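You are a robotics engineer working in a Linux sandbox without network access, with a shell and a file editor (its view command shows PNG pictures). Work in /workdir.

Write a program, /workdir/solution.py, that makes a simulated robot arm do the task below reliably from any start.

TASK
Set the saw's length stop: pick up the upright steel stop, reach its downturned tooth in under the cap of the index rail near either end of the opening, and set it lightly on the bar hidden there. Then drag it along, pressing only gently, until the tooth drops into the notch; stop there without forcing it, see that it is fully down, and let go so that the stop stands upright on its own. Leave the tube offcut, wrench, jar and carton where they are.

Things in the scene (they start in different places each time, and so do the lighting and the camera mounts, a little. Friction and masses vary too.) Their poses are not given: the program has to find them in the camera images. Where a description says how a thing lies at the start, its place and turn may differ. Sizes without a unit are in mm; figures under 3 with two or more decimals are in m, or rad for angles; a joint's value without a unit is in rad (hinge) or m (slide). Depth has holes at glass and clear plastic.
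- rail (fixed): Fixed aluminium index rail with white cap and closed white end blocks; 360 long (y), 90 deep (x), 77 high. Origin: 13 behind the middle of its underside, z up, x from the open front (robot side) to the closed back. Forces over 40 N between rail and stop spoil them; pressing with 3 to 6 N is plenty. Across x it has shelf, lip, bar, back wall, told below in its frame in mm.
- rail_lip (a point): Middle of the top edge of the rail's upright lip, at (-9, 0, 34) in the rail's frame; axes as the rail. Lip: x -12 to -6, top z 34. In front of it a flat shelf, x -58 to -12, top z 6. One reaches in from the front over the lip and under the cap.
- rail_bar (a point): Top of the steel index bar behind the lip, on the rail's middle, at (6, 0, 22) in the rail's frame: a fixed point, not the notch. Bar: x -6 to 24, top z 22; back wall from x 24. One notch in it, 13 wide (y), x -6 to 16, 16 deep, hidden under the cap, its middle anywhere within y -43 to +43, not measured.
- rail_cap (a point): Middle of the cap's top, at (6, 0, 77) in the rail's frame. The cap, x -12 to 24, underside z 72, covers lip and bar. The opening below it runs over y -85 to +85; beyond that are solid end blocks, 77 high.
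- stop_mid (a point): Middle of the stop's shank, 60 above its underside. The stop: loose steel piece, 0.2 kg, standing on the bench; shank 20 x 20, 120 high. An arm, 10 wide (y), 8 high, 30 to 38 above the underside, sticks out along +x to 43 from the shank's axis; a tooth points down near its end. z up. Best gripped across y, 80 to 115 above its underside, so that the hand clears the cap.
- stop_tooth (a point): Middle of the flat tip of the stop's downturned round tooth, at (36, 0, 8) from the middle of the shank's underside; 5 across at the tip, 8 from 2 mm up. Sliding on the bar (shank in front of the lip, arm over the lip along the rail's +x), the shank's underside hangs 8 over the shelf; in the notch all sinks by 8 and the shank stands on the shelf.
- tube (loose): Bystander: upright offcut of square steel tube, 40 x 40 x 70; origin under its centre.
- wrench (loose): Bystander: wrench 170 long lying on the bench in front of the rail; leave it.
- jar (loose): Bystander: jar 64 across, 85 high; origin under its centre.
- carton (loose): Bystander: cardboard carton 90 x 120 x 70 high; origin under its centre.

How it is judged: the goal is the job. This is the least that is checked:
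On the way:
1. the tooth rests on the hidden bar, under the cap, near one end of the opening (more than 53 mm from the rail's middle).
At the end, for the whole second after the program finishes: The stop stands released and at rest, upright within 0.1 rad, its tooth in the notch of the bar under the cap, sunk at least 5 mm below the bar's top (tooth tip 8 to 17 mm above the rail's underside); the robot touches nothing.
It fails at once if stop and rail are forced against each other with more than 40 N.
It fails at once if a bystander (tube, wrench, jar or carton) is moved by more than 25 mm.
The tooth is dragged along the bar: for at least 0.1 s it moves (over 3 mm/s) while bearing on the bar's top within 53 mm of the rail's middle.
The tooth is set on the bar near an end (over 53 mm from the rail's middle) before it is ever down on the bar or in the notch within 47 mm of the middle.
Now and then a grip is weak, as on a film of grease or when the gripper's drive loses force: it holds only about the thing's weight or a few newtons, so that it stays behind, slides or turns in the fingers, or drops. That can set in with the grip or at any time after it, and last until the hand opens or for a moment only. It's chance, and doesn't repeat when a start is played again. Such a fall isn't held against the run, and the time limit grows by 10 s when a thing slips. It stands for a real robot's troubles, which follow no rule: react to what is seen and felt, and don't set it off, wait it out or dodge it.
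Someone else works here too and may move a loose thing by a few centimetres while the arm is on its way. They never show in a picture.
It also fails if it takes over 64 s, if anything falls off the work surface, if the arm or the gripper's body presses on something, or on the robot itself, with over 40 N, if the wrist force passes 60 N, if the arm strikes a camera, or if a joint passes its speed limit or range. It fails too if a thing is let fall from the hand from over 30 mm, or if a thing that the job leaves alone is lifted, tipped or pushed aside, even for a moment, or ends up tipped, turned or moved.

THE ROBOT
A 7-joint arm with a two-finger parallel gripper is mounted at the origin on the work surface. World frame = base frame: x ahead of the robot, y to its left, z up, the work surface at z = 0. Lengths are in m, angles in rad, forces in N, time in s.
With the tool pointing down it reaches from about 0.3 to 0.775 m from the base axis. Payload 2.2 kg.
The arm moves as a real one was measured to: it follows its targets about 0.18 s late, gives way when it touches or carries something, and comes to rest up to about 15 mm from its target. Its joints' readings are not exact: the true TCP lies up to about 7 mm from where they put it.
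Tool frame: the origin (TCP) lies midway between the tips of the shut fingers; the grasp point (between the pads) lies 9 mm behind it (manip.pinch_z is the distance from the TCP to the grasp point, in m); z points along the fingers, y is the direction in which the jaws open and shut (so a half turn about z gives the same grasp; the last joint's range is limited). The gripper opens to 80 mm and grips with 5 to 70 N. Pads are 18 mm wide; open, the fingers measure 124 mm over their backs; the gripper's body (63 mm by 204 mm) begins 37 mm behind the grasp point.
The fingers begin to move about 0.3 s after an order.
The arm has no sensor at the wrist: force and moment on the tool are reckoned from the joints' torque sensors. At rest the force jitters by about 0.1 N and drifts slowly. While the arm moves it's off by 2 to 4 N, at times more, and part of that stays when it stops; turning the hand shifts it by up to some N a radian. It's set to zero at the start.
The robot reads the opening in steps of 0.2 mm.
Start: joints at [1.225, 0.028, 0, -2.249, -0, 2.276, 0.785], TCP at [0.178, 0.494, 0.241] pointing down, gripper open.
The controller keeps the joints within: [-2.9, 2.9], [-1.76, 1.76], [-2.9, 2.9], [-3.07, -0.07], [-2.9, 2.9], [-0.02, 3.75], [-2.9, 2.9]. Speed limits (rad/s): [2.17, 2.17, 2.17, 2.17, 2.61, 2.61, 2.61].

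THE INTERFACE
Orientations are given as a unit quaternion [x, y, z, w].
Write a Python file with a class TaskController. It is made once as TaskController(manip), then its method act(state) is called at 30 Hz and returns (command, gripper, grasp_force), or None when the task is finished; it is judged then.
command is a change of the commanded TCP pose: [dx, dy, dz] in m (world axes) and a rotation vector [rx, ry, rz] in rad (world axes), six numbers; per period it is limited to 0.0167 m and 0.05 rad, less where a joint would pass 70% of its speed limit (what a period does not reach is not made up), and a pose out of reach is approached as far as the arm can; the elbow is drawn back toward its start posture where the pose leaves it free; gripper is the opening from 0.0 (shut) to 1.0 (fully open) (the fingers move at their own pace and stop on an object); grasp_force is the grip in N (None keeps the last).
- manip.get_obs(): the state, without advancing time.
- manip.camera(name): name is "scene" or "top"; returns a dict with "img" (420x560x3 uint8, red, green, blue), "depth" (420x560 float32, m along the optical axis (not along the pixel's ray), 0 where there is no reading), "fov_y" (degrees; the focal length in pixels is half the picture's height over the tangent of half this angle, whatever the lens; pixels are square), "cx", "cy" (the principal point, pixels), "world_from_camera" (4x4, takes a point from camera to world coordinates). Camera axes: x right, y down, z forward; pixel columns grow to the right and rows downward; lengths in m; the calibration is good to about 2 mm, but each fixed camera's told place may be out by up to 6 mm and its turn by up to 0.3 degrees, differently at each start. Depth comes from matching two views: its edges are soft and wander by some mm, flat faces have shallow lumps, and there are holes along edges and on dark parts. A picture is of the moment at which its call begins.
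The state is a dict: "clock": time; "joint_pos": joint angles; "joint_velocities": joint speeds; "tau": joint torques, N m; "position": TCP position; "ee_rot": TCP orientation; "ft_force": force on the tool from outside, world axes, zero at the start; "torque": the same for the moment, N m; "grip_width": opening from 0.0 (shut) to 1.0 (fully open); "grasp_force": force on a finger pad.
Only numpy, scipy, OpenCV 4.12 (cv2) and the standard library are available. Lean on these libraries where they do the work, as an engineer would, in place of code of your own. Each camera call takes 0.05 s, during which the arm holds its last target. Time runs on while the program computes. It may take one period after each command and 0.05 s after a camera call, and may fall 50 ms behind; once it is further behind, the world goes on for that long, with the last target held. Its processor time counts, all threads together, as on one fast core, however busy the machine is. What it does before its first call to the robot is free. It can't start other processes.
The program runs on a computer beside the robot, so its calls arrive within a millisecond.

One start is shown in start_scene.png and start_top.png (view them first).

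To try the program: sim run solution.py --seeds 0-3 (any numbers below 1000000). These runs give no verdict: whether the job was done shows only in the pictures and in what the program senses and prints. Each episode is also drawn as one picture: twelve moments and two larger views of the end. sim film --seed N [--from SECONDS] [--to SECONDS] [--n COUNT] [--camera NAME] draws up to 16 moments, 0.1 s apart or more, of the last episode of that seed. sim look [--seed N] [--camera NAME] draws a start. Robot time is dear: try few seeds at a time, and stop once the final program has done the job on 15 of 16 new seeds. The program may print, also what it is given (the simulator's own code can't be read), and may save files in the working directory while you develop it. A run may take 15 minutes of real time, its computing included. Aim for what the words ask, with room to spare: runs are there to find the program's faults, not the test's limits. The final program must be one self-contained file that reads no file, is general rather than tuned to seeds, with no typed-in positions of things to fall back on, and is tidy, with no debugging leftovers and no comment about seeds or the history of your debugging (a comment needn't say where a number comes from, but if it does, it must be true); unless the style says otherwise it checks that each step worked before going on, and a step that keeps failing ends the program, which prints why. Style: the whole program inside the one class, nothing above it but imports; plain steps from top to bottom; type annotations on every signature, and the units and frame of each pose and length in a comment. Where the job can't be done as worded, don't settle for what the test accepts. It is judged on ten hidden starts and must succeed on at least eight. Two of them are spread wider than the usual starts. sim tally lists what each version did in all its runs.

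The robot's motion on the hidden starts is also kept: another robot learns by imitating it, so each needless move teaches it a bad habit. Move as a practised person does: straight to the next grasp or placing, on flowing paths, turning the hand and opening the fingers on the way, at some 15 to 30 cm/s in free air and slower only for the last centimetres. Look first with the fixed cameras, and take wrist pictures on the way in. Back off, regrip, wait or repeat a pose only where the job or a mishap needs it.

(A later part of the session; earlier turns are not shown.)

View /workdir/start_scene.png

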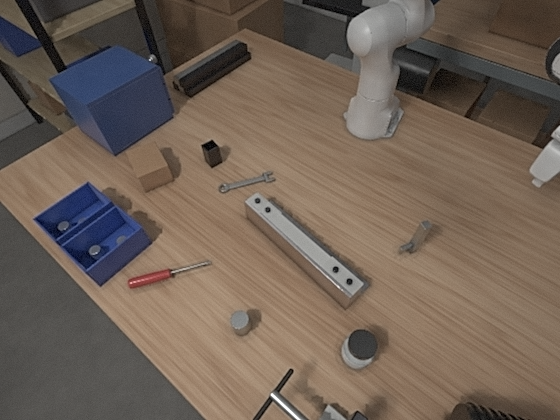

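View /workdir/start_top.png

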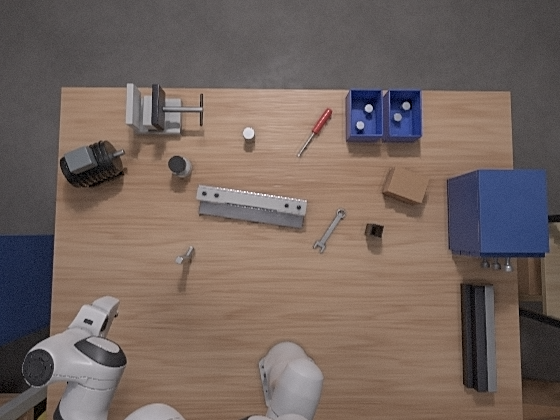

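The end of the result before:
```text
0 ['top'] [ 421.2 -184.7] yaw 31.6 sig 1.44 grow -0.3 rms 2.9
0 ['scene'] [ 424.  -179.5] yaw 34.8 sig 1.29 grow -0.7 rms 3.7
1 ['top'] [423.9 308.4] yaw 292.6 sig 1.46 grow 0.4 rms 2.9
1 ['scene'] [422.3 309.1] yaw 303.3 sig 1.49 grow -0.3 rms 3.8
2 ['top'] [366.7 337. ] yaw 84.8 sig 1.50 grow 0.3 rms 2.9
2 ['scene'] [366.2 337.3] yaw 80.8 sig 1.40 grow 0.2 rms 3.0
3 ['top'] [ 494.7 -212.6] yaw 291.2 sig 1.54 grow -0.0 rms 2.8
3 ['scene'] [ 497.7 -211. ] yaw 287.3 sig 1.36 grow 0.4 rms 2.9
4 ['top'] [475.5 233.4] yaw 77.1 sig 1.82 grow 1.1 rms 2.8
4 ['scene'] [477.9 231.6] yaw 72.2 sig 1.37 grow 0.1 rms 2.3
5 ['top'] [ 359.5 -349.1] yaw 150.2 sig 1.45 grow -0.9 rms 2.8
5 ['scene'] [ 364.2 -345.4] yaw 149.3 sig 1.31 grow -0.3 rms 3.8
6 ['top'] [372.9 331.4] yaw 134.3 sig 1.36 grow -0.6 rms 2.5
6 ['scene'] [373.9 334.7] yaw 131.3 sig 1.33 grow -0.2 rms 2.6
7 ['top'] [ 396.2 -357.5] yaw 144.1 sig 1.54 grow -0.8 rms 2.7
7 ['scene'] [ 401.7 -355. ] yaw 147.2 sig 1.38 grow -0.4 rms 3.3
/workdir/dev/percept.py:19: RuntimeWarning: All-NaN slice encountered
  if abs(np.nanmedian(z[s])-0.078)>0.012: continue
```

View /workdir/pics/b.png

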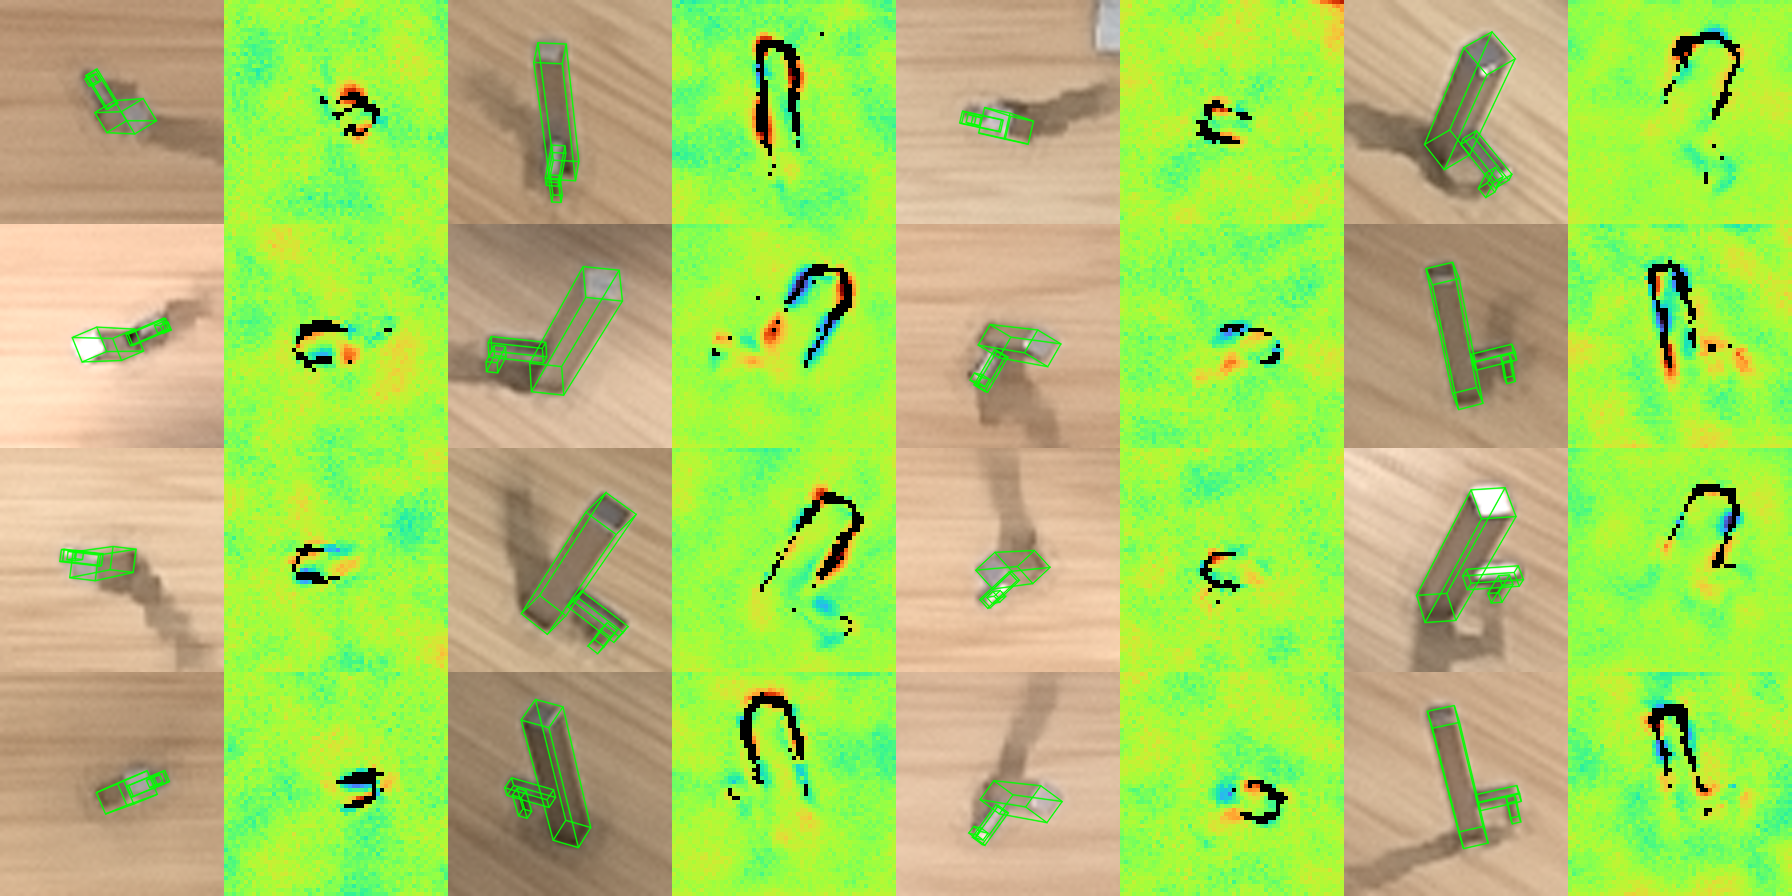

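```bash
cd /workdir; cat >> dev/percept.py <<'E'
def edge_points(boxes,step=0.003):
    P=[];D=[];I=[];k=0
    for lo,hi in boxes:
        for a in range(3):
            L=hi[a]-lo[a]
            if L<0.009: continue
            b,c=(a+1)%3,(a+2)%3
            for p in (lo[b],hi[b]):
                for q in (lo[c],hi[c]):
                    n=int(round(L/0.02)) or 1
                    for s in range(n):
                        t=lo[a]+L*(s+(np.arange(4)+.5)/4)/n; X=np.zeros((4,3)); X[:,a]=t; X[:,b]=p; X[:,c]=q; P.append(X)
    return np.array(P)
EDG=edge_points(STOP)
def edge_fit(V,T0,sig,seed=0,its=5,N=300):
    S=[]
    for c in V:
        W=EDG@T0[:3,:3].T+T0[:3,3]; o=c['world_from_camera'][:3,3]
        vis=(cast(c,W-o,T0,STOP,np.full(W.shape[:2],2.))>0.998).all(1)
        uv=proj(c,W[vis]); t=uv[:,-1]-uv[:,0]; L=np.linalg.norm(t,axis=1); n=np.c_[-t[:,1],t[:,0]]/L[:,None]
        g=np.log(c['img'].mean(-1)+10).astype(np.float32); g=cv2.GaussianBlur(g,(0,0),0.6)
        G=np.dstack([cv2.Sobel(g,cv2.CV_32F,1,0,ksize=1),cv2.Sobel(g,cv2.CV_32F,0,1,ksize=1)])/2
        S.append((c,EDG[vis],n,L,G))
    rng=np.random.default_rng(seed); mu=np.zeros(6); sig=np.array(sig); sd=np.ones(6)
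    for it in range(its):
        Z=mu+sd*rng.standard_normal((N,6)); X=Z*sig; Rm=R.from_rotvec(X[:,3:]).as_matrix()@T0[:3,:3]; sc=-0.5*(Z**2).sum(1)
        for c,E,n,L,G in S:
            W=np.einsum('nij,pj->npi',Rm,E.reshape(-1,3))+(T0[:3,3]+X[:,:3])[:,None]; uv=proj(c,W).astype(np.float32)
            g=cv2.remap(G,uv[...,0],uv[...,1],cv2.INTER_CUBIC).reshape(N,-1,4,2).mean(2)
            sc+=np.log1p(np.abs((g*n).sum(-1))/0.04)@L*0.5
        b=np.argsort(-sc)[:N//10]; mu=Z[b].mean(0); sd=Z[b].std(0)*1.2
    X=mu*sig; T=T0.copy(); T[:3,:3]=R.from_rotvec(X[3:]).as_matrix()@T0[:3,:3]; T[:3,3]+=X[:3]; return T
E
cat > dev/v5.py <<'E'
import sys,time; sys.path.insert(0,'dev')
from percept import *
P=[(422.6,-182,33),(423,309,298),(366,337,83),(496,-212,289),(477,232,74),(362,-347,150),(373,333,133),(399,-356,146)]
rows=[]
for k in range(8):
    V,rail=calib(load(k)); T0=pose(P[k][0]/1e3,P[k][1]/1e3,0,np.radians(P[k][2])); r=[]
    for ns in (['top'],['scene'],['top','scene']):
        t=time.time(); T=edge_fit([V[n] for n in ns],T0,[.003,.003,0 if len(ns)==1 else .003,0,0,.1]); t=time.time()-t
        print(k,ns,np.round(T[:3,3]*1e3,1),'%.1f'%(np.degrees(np.arctan2(T[1,0],T[0,0]))%360),'%.3f'%t)
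        if len(ns)==1: c=V[ns[0]]; r.append(draw(c,T,window(c,T0[:3,3]+[0,0,.06],28),6))
    rows.append(np.hstack(r))
cv2.imwrite('pics/b.png',np.hstack([np.vstack(rows[:4]),np.vstack(rows[4:])]))
E
python3 dev/v5.py 2>&1 | grep -v -i nan
```

View /workdir/pics/b.png

```text
0 ['top'] [ 422.6 -181.6    0. ] 38.3 0.022
0 ['scene'] [ 421.7 -182.8    0. ] 36.1 0.023
0 ['top', 'scene'] [ 422.7 -181.8    1.1] 37.3 0.042
1 ['top'] [422.6 310.1   0. ] 302.8 0.023
1 ['scene'] [423.4 308.5   0. ] 300.8 0.023
1 ['top', 'scene'] [422.9 309.2   0.7] 302.1 0.044
2 ['top'] [365.6 336.4   0. ] 88.2 0.020
2 ['scene'] [364.9 335.9   0. ] 86.4 0.023
2 ['top', 'scene'] [3.654e+02 3.358e+02 3.000e-01] 87.4 0.043
3 ['top'] [ 497.3 -211.2    0. ] 285.0 0.015
3 ['scene'] [ 498.2 -212.6    0. ] 286.0 0.021
3 ['top', 'scene'] [ 497.7 -211.6   -2.2] 282.3 0.035
4 ['top'] [478.  229.9   0. ] 72.3 0.016
4 ['scene'] [479.2 230.2   0. ] 75.1 0.022
4 ['top', 'scene'] [478.1 230.   -1.4] 74.2 0.037
5 ['top'] [ 363.6 -347.3    0. ] 147.5 0.022
5 ['scene'] [ 362.7 -349.4    0. ] 147.7 0.022
5 ['top', 'scene'] [ 363.9 -347.4    1.7] 147.1 0.042
6 ['top'] [374.  333.9   0. ] 127.3 0.019
6 ['scene'] [372.7 332.9   0. ] 134.7 0.020
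6 ['top', 'scene'] [ 3.725e+02  3.329e+02 -3.000e-01] 134.1 0.039
7 ['top'] [ 400.2 -358.3    0. ] 148.3 0.022
7 ['scene'] [ 401.8 -358.2    0. ] 144.3 0.022
7 ['top', 'scene'] [ 400.5 -359.6   -1.7] 144.8 0.043
```

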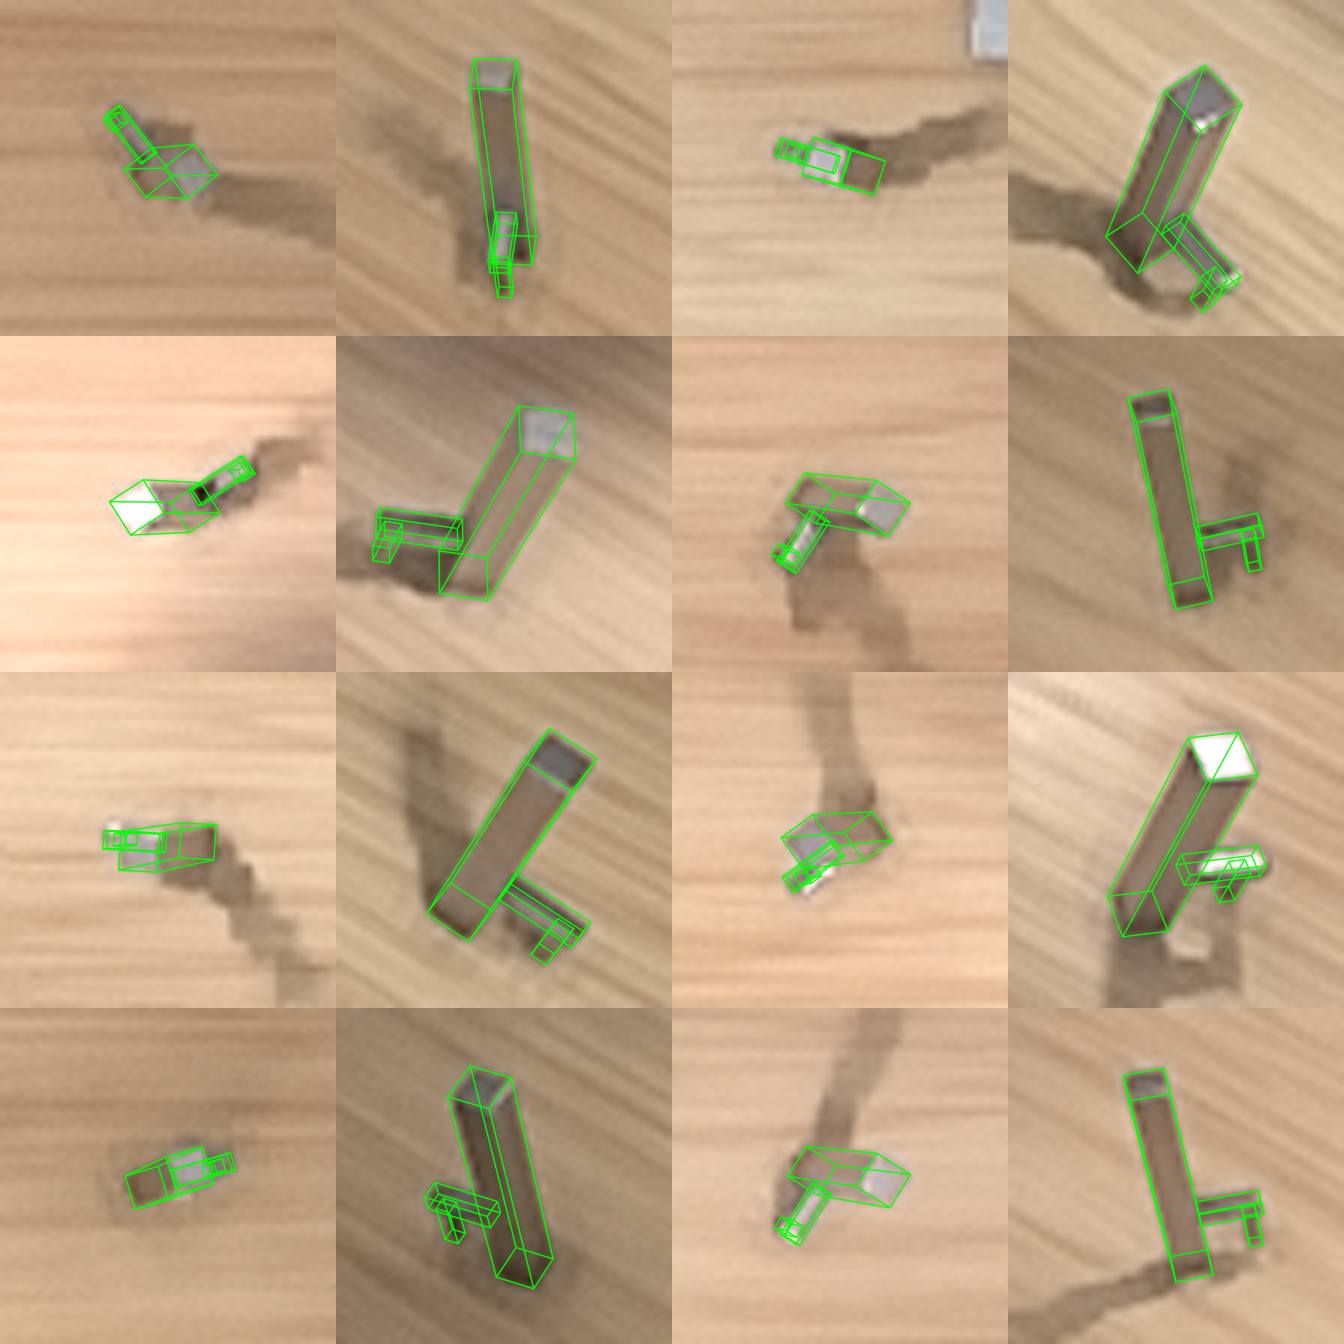

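```bash
cd /workdir; cat > dev/ident.py <<'E'
import sys; sys.path.insert(0,'/workdir/dev')
from percept import *
class TaskController:
    def __init__(self, manip):
        self.m = manip; self.log=[]; self.pics=[]; self.g=self.run(); self.grip=1.0; self.tag=''
    def act(self, s):
        self.s=s
        try: c=next(self.g)
        except StopIteration:
            pickle.dump((self.log,self.pics,self.V,self.rail,self.T),open('/workdir/data/ident.pkl','wb')); return None
        self.log.append(dict(s,cmd=self.p.copy(),cyaw=self.yaw,tag=self.tag,g=self.grip)); return c,self.grip,60.
    def step(self,p,yaw):
        d=np.r_[p-self.p,0,0,yaw-self.yaw]; self.p=np.array(p); self.yaw=yaw; return d
    def move(self,p,yaw,T,lin=False):
        p0,y0=self.p.copy(),self.yaw; n=int(T*30)
        for i in range(1,n+1):
            t=i/n; s=t if lin else t*t*(3-2*t); yield self.step(p0+(p-p0)*s,y0+(yaw-y0)*s)
    def wait(self,T):
        for i in range(int(T*30)): yield np.zeros(6)
    def settle(self,p,T):
        for i in range(int(T*30)): yield self.step(self.p+0.07*(p-self.s['position']),self.yaw)
    def snap(self): self.pics.append((self.tag,self.m.get_obs(),{n:self.m.camera(n) for n in ('scene','top')}))
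    def run(self):
        d={n:[self.m.camera(n) for _ in range(2)] for n in ('scene','top')}
        V,rail=calib(d); self.V,self.rail=V,rail
        T=self.T=edge_fit(list(V.values()),pose(.4226,-.182,0,.64),[.003,.003,0,0,0,.1])
        self.p=self.s['position'].copy(); self.yaw=1.225; sy=np.arctan2(T[1,0],T[0,0]); ry=np.arctan2(rail[1,0],rail[0,0])
        G=T[:3,3]+[0,0,.085]; up=np.array([0,0,1.])
        self.tag='go'; yield from self.move(G+up*.07,sy,3.); yield from self.wait(1.); self.snap()
        self.tag='settle'; yield from self.settle(G+up*.07,1.5)
        self.tag='down'; yield from self.move(self.p-up*.07,sy,.8); yield from self.wait(.6); yield from self.settle(G,1.); self.snap()
        self.tag='grip'; self.grip=0.; yield from self.wait(1.6); self.snap(); h=self.s['position'][2]
        self.tag='lift'; yield from self.move(self.p+up*.03,sy,.6); yield from self.wait(.6); self.snap()
        F=lambda x,y,z:(rail@[x/1e3,y/1e3,z/1e3+h,1])[:3]
        self.tag='carry'; yield from self.move(self.p+F(-85,-66,30)-self.s['position'],ry,1.5); yield from self.wait(.6); yield from self.settle(F(-85,-66,30),1.5); self.snap()
        for ax in (rail[:3,1],-rail[:3,1],-rail[:3,0],rail[:3,0],up,-up):
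            self.tag='lin'; yield from self.move(self.p+ax*.03,ry,1.2,True); yield from self.wait(.6)
        self.tag='touch'; yield from self.move(self.p-up*.015,ry,.6)
        f0=self.s['ft_force'][2]
        while self.s['ft_force'][2]-f0<15: yield self.step(self.p-up*.0003,ry)
        yield from self.wait(.6); self.snap(); yield from self.move(self.p+up*.02,ry,2,True)
E
sim run dev/ident.py --seeds 2; ls pics
cat > dev/plot.py <<'E'
import numpy as np, cv2
COL=[(0,0,220),(0,150,0),(220,0,0),(0,150,200),(200,0,200),(200,200,0),(0,0,0)]
def plot(t,panels,fn,tags=None,W=1700,H=230):
    ims=[]
    for name,Y in panels:
        Y=np.asarray(Y,float).reshape(len(t),-1); im=np.full((H,W,3),255,np.uint8); lo,hi=np.nanmin(Y),np.nanmax(Y); hi+=1e-9
        X=lambda a:(60+(a-t[0])/(t[-1]-t[0])*(W-70)); Z=lambda a:H-15-(a-lo)/(hi-lo)*(H-30)
        st=10**np.floor(np.log10((hi-lo)/2)); st*=2 if (hi-lo)/st>10 else 1
        for v in np.arange(np.ceil(lo/st)*st,hi,st): cv2.line(im,(60,int(Z(v))),(W,int(Z(v))),(225,)*3); cv2.putText(im,'%.4g'%round(v,6),(2,int(Z(v))+4),0,.4,(0,0,0))
        for v in np.arange(np.ceil(t[0]),t[-1]): cv2.line(im,(int(X(v)),0),(int(X(v)),H),(225,)*3); cv2.putText(im,'%d'%v,(int(X(v)),H-2),0,.4,(0,0,0))
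        if tags is not None:
            for i in range(1,len(t)):
                if tags[i]!=tags[i-1]: cv2.line(im,(int(X(t[i])),0),(int(X(t[i])),H),(150,)*3); cv2.putText(im,tags[i],(int(X(t[i])),22+(i%3)*10),0,.4,(90,90,90))
        for j in range(Y.shape[1]): cv2.polylines(im,[np.c_[X(t),Z(Y[:,j])].astype(np.int32)],False,COL[j],1,cv2.LINE_AA)
        cv2.putText(im,name,(65,11),0,.45,(0,0,0)); im[-1]=0; ims.append(im)
    cv2.imwrite(fn,np.vstack(ims))
E
cat > dev/v6.py <<'E'
import sys; sys.path.insert(0,'dev')
from percept import *; from plot import plot
log,pics,V,rail,T=pickle.load(open('data/ident.pkl','rb')); A=lambda k:np.array([l[k] for l in log]); t=A('clock')
rot=(R.from_quat(A('ee_rot'))*(R.from_rotvec(np.outer(A('cyaw'),[0,0,1]))*R.from_rotvec([np.pi,0,0])).inv()).as_rotvec()
plot(t,[('pos',A('position')*1e3),('pos-cmd',np.clip((A('position')-A('cmd'))*1e3,-20,20)),('rot err deg',np.clip(np.degrees(rot),-4,4)),('F',A('ft_force')),('M',A('torque')),('grip',np.c_[A('grip_width')*80,A('grasp_force')]),('q',A('joint_pos'))],'pics/a.png',A('tag'))
E
python3 dev/v6.py
```

View /workdir/pics/a.png

```text
seed 2: ran (35.08 s, 0.14 s of it while the program computed)
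  peaks (forces smoothed over 0.04 s; joint_speed as a share of its limit): {'wrist_N': 11.63, 'joint_speed': 0.41}; upsets: ['stop was moved 19 mm at 2.8 s']
  printed:
    /workdir/dev/percept.py:19: RuntimeWarning: All-NaN slice encountered
      if abs(np.nanmedian(z[s])-0.078)>0.012: continue
seed 2 drawn, picture: /workdir/pics/film_9_2.png
1 run
a.png
b.png
film_9_2.png
m_scene.png
m_top.png
```

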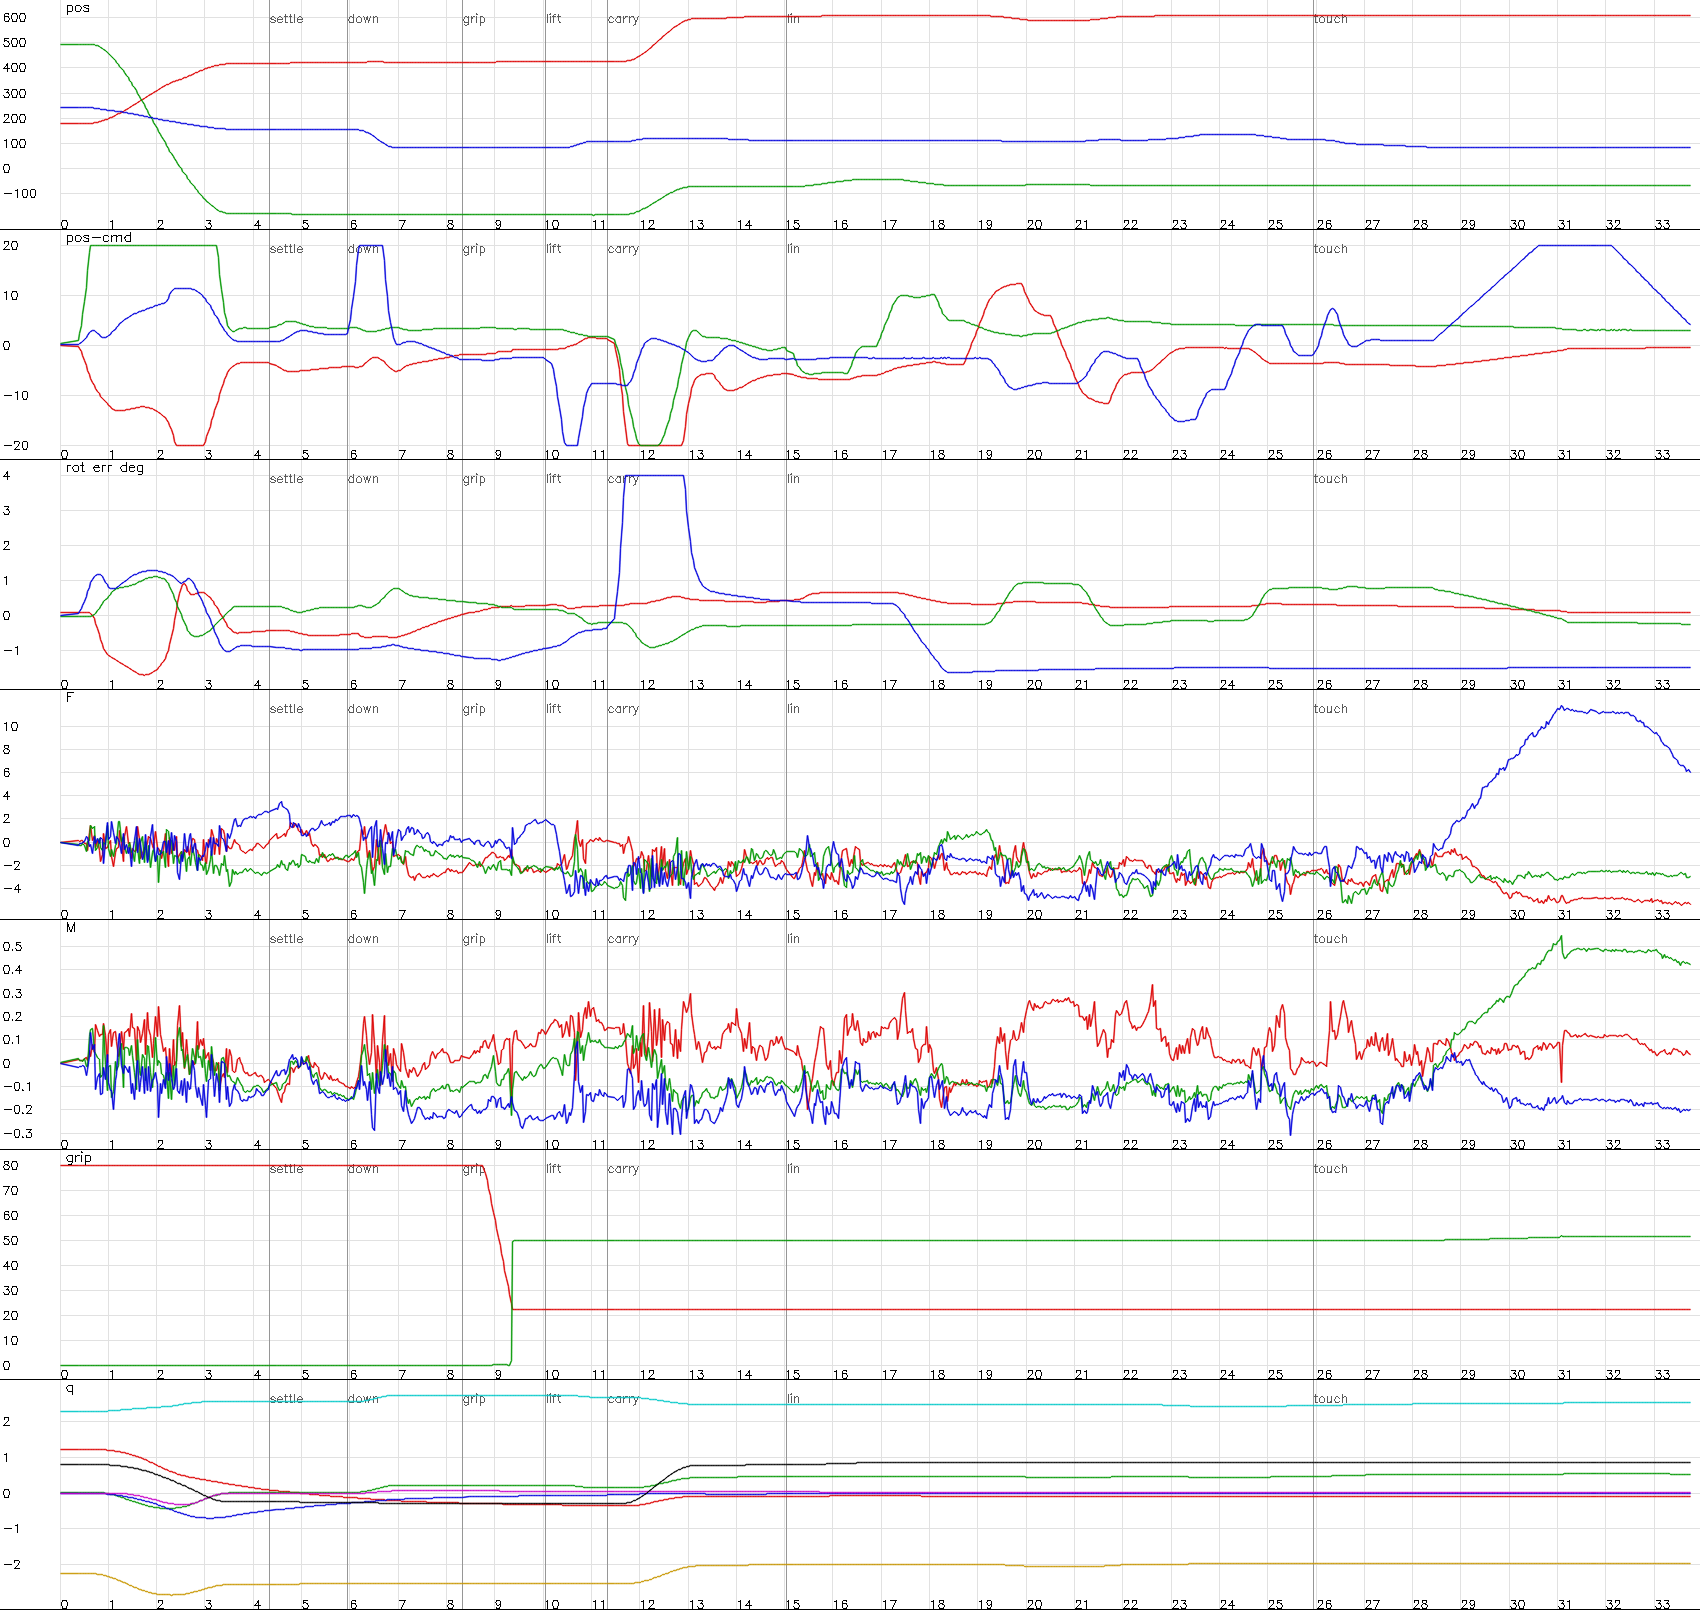

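```bash
cd /workdir; cat > dev/v7.py <<'E'
import sys; sys.path.insert(0,'dev')
from percept import *
log,pics,V,rail,T=pickle.load(open('data/ident.pkl','rb')); rows=[]
for tag,s,cs in pics:
    r=[]; print(tag,s['position'],s['grip_width']*80)
    for n in ('scene','top'):
        c=dict(cs[n],world_from_camera=V[n]['world_from_camera']); w=window(c,s['position'],50); H=pose(*s['position'],0); H[:3,:3]=R.from_quat(s['ee_rot']).as_matrix()@np.diag([1,-1,-1])
        r+=[draw(c,H,w,4,np.array([[[-.0315,-.102,.046],[.0315,.102,.12]]])),cv2.resize(hcol(crop(cloud(c)[...,2],w),0,.3),None,fx=4,fy=4,interpolation=0)]
    rows.append(np.vstack(r[:3]))
cv2.imwrite('pics/b.png',np.hstack(rows))
E
python3 dev/v7.py
```

View /workdir/pics/b.png

View /workdir/pics/film_9_2.png

```text
go [ 0.41883913 -0.1788484   0.15563619] 80.01987577639751
down [ 0.42323957 -0.18201978  0.08326625] 80.01987577639751
grip [ 0.42425997 -0.18223447  0.08363587] 22.30857142857143
lift [ 0.4264331  -0.18357036  0.108525  ] 22.30857142857143
carry [ 0.60490076 -0.07124484  0.11354013] 22.30857142857143
touch [ 0.60986937 -0.06791538  0.08425525] 22.066086956521737
```

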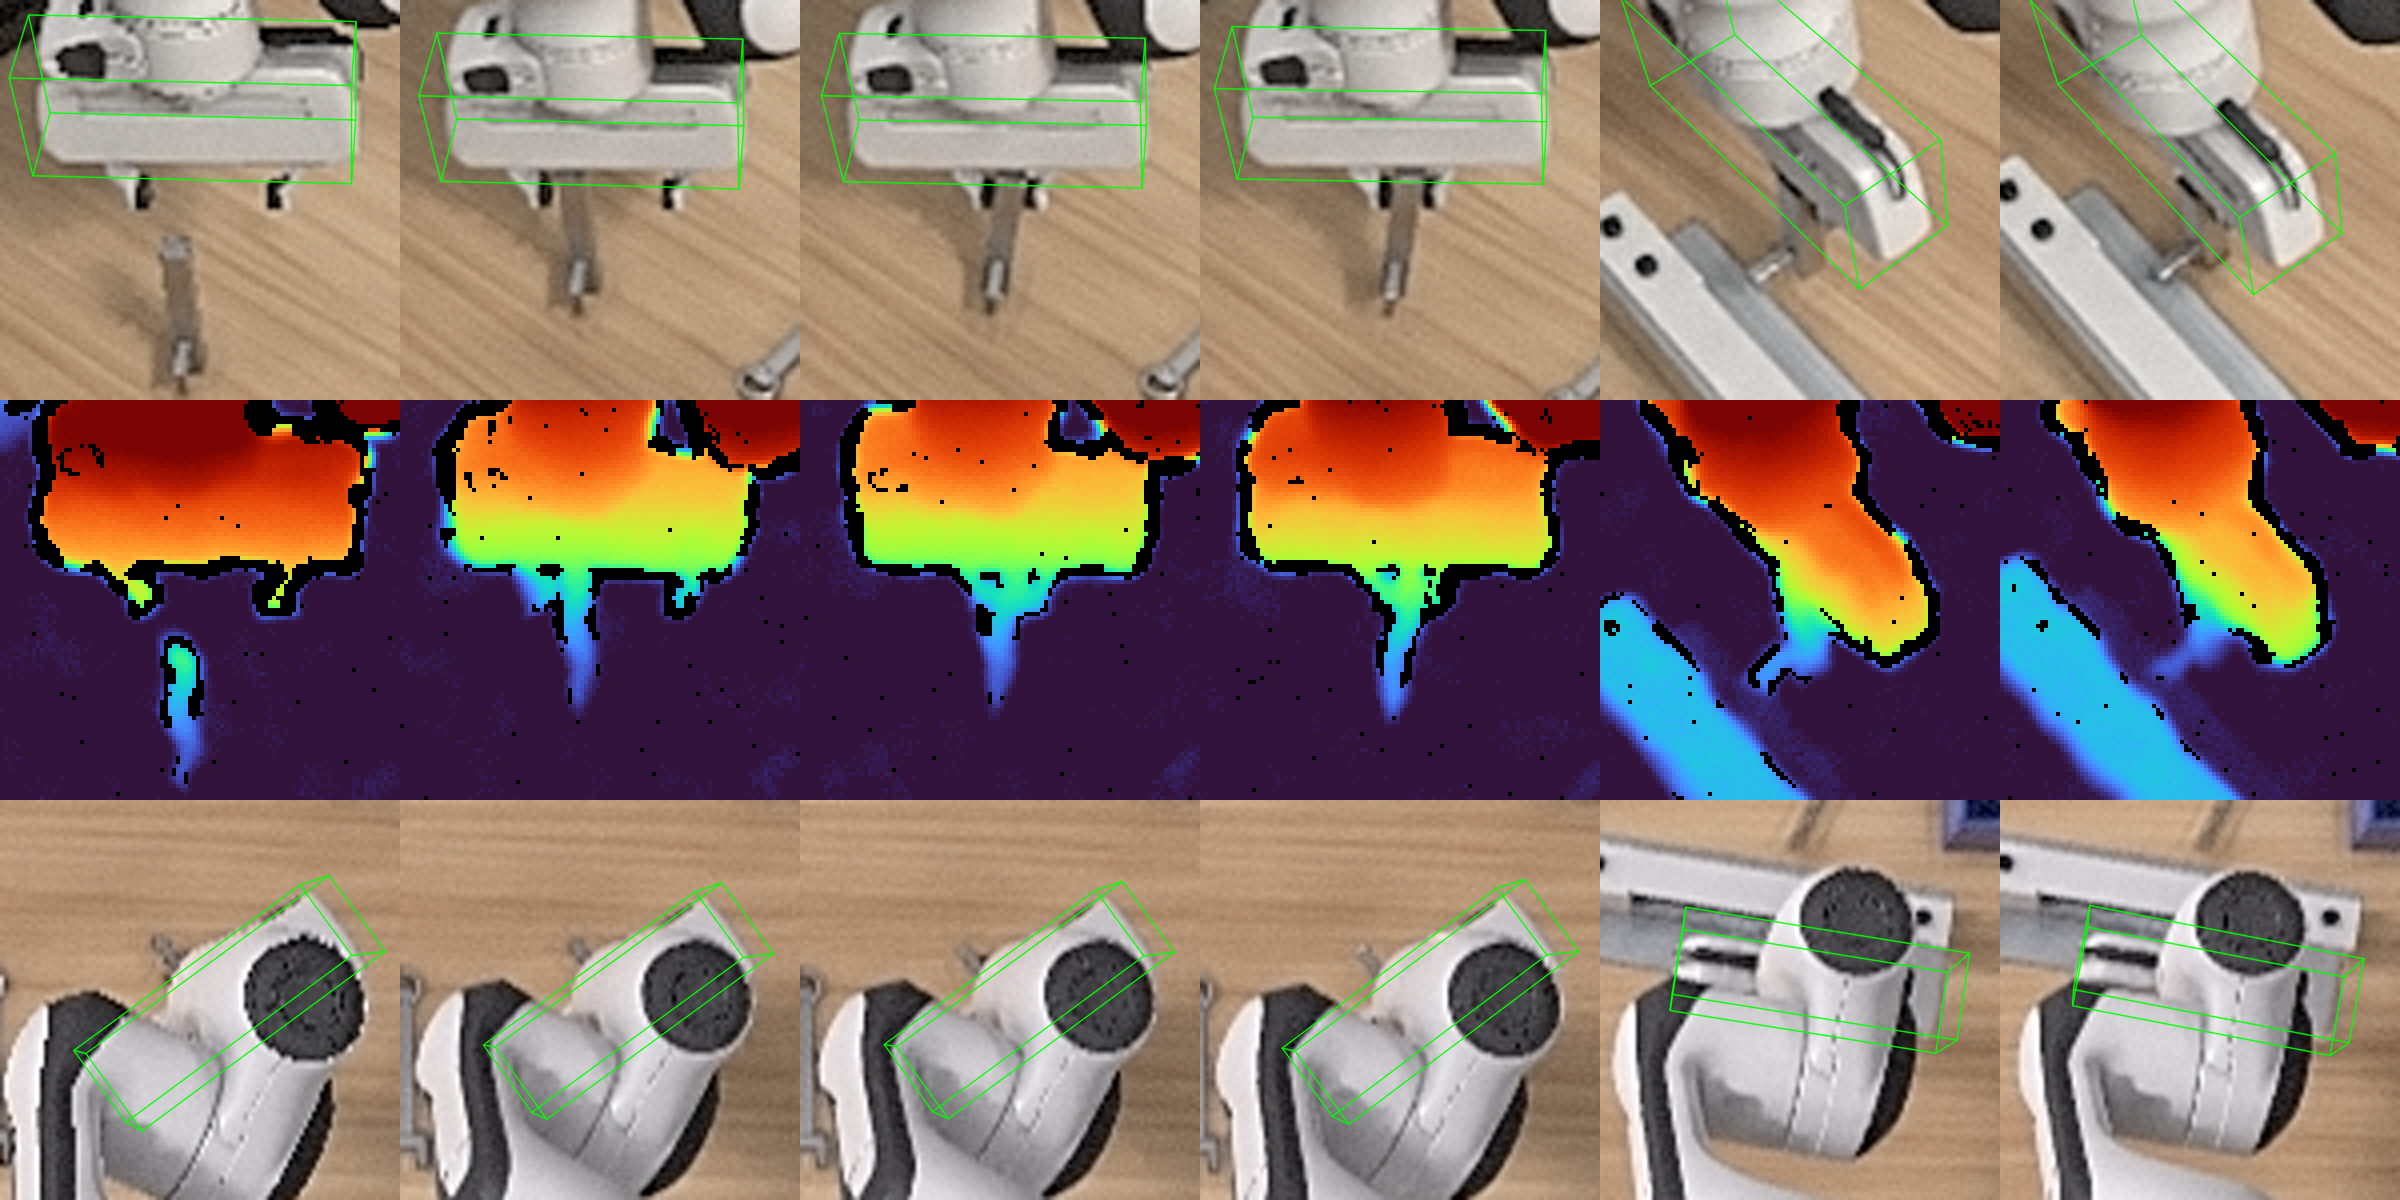

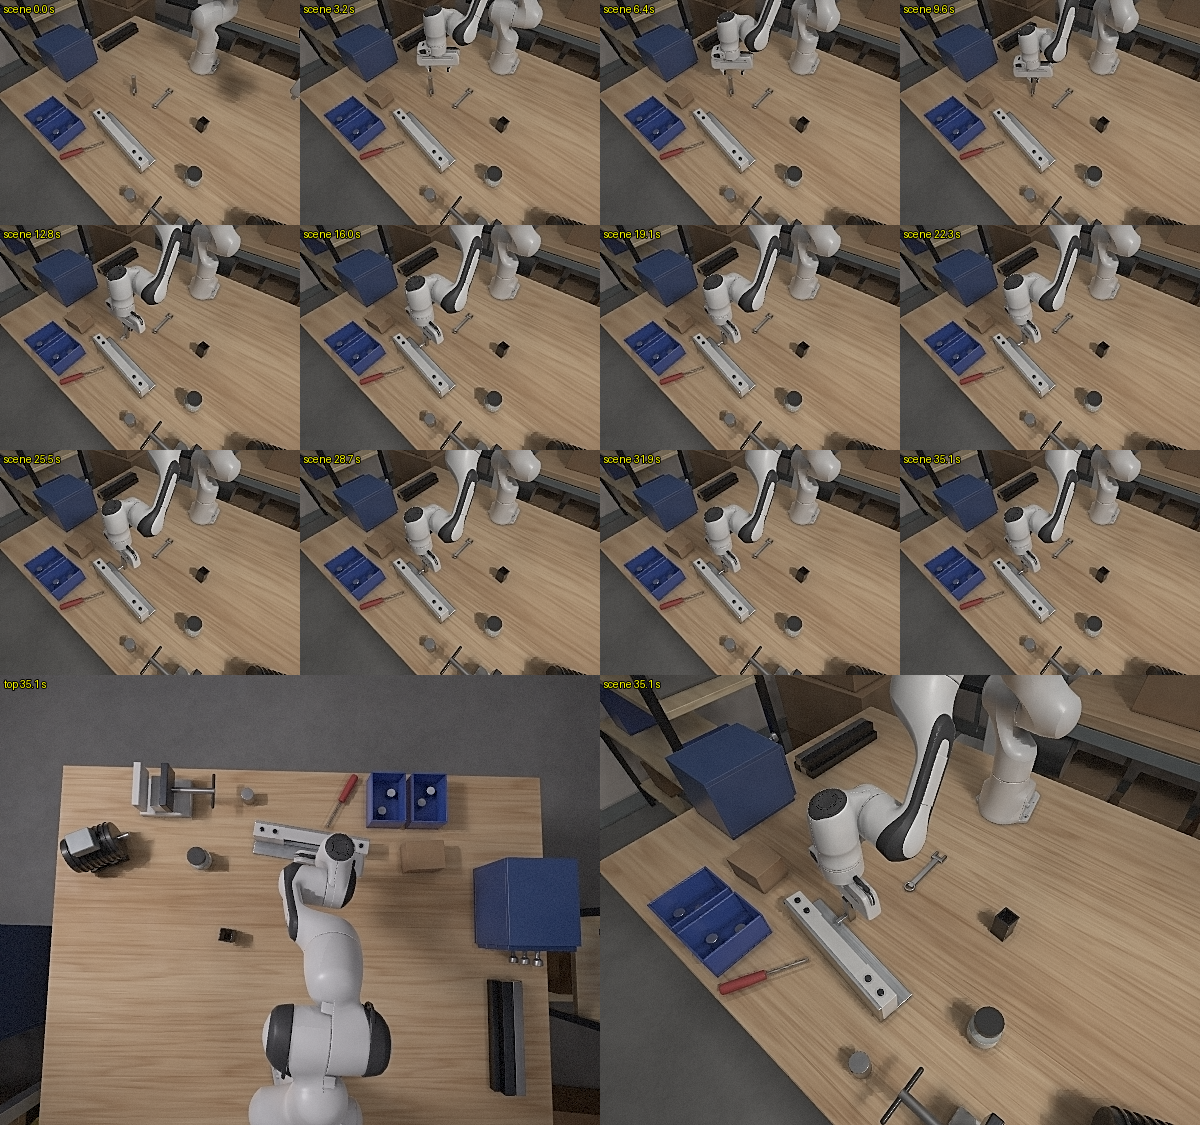

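```bash
cd /workdir; cat > dev/kin.py <<'E'
import numpy as np
DH=[(0,.333,0),(0,0,-np.pi/2),(0,.316,np.pi/2),(.0825,0,np.pi/2),(-.0825,.384,-np.pi/2),(0,0,np.pi/2),(.088,0,np.pi/2)]
def fk(q,tool=.107+.1034+.0088):
    T=np.eye(4); Z=[];O=[]
    for (a,d,al),t in zip(DH,q):
        ca,sa,c,s=np.cos(al),np.sin(al),np.cos(t),np.sin(t)
        T=T@np.array([[c,-s,0,a],[s*ca,c*ca,-sa,-sa*d],[s*sa,c*sa,ca,ca*d],[0,0,0,1]]); Z.append(T[:3,2]);O.append(T[:3,3])
    p=T[:3,3]+T[:3,2]*tool; Z=np.array(Z);O=np.array(O)
    return p,T[:3,:3],np.vstack([np.cross(Z,p-O).T,Z.T]),Z,O
E
cat > dev/v8.py <<'E'
import sys; sys.path.insert(0,'dev')
from percept import *; from plot import plot; from kin import *
log,pics,V,rail,T=pickle.load(open('data/ident.pkl','rb')); A=lambda k:np.array([l[k] for l in log]); t=A('clock')
print(fk(log[300]['joint_pos'])[0]-log[300]['position'], np.round(np.diff(t)[:5],4))
rot=(R.from_rotvec(np.outer(A('cyaw'),[0,0,1]))*R.from_rotvec([np.pi,0,0])*R.from_quat(A('ee_rot')).inv()).as_rotvec()
E=np.c_[A('cmd')-A('position'),rot]; J=np.array([fk(q)[2] for q in A('joint_pos')]); qd=A('joint_velocities')
v=np.einsum('nij,nj->ni',J,qd); dq=np.array([np.linalg.pinv(j)@e for j,e in zip(J,E)])
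s=(t>9.5)&(t<28.5)
plot(t[s],[('q%d: err mrad, 0.18*qd'%(j+1),np.clip(np.c_[dq[s,j],.18*qd[s,j],dq[s,j]-.18*qd[s,j]]*1e3,-50,50)) for j in (0,1,3,5,6)]+[('v, vcmd z',np.c_[v[s,2],np.gradient(A('cmd')[:,2],t)[s]]*1e3),('v, vcmd y',np.clip(np.c_[v[s,1],np.gradient(A('cmd')[:,1],t)[s]]*1e3,-40,40))],'pics/a.png',A('tag')[s])
for i in np.where((t>15)&(t<15.7))[0]: print(round(t[i],3),np.round(A('cmd')[i]*1e3,2),np.round(A('position')[i]*1e3,2),np.round(v[i,:3]*1e3,1))
E
python3 dev/v8.py
```

View /workdir/pics/a.png

```text
[-2.22044605e-16 -6.38378239e-16 -6.93889390e-17] [0.375  0.0333 0.0334 0.0333 0.0333]
15.008 [610.58 -70.92 116.34] [604.89 -71.32 113.54] [-0.3  2.7 -1.2]
15.042 [610.7  -70.09 116.34] [604.9  -71.24 113.54] [0.4 1.8 0.4]
15.175 [610.82 -69.27 116.34] [604.92 -71.03 113.54] [-0.   1.4 -0.6]
15.208 [610.94 -68.45 116.34] [604.92 -70.99 113.53] [-0.1  1.7 -0. ]
15.242 [611.07 -67.62 116.34] [604.93 -70.94 113.53] [1.5 1.7 1.2]
15.275 [611.19 -66.8  116.34] [604.94 -70.8  113.53] [1.2 6.4 0.5]
15.308 [611.31 -65.97 116.34] [604.98 -70.55 113.54] [ 1.5 10.3  0.7]
15.342 [611.43 -65.15 116.34] [605.02 -70.17 113.53] [ 1.3 12.8  0.1]
15.375 [611.56 -64.33 116.34] [605.07 -69.66 113.52] [ 1.4 17.7 -0.7]
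15.408 [611.68 -63.5  116.34] [605.15 -69.05 113.52] [ 2.2 20.3 -0.6]
15.442 [611.8  -62.68 116.34] [605.22 -68.36 113.51] [ 1.5 22.2 -1. ]
15.475 [611.92 -61.85 116.34] [605.3  -67.61 113.51] [ 2.7 23.8  0.3]
15.508 [612.05 -61.03 116.34] [605.39 -66.84 113.51] [ 2.5 23.4  0.1]
15.542 [612.17 -60.2  116.34] [605.47 -66.03 113.5 ] [ 1.6 25.8 -1.4]
15.575 [612.29 -59.38 116.34] [605.57 -65.2  113.5 ] [ 3.4 24.6  0.5]
15.608 [612.42 -58.56 116.34] [605.67 -64.35 113.51] [ 3.5 24.8  1.7]
15.642 [612.54 -57.73 116.34] [605.77 -63.48 113.52] [ 3.3 25.3  0.9]
15.675 [612.66 -56.91 116.34] [605.88 -62.62 113.54] [ 2.5 25.4 -0.1]
```

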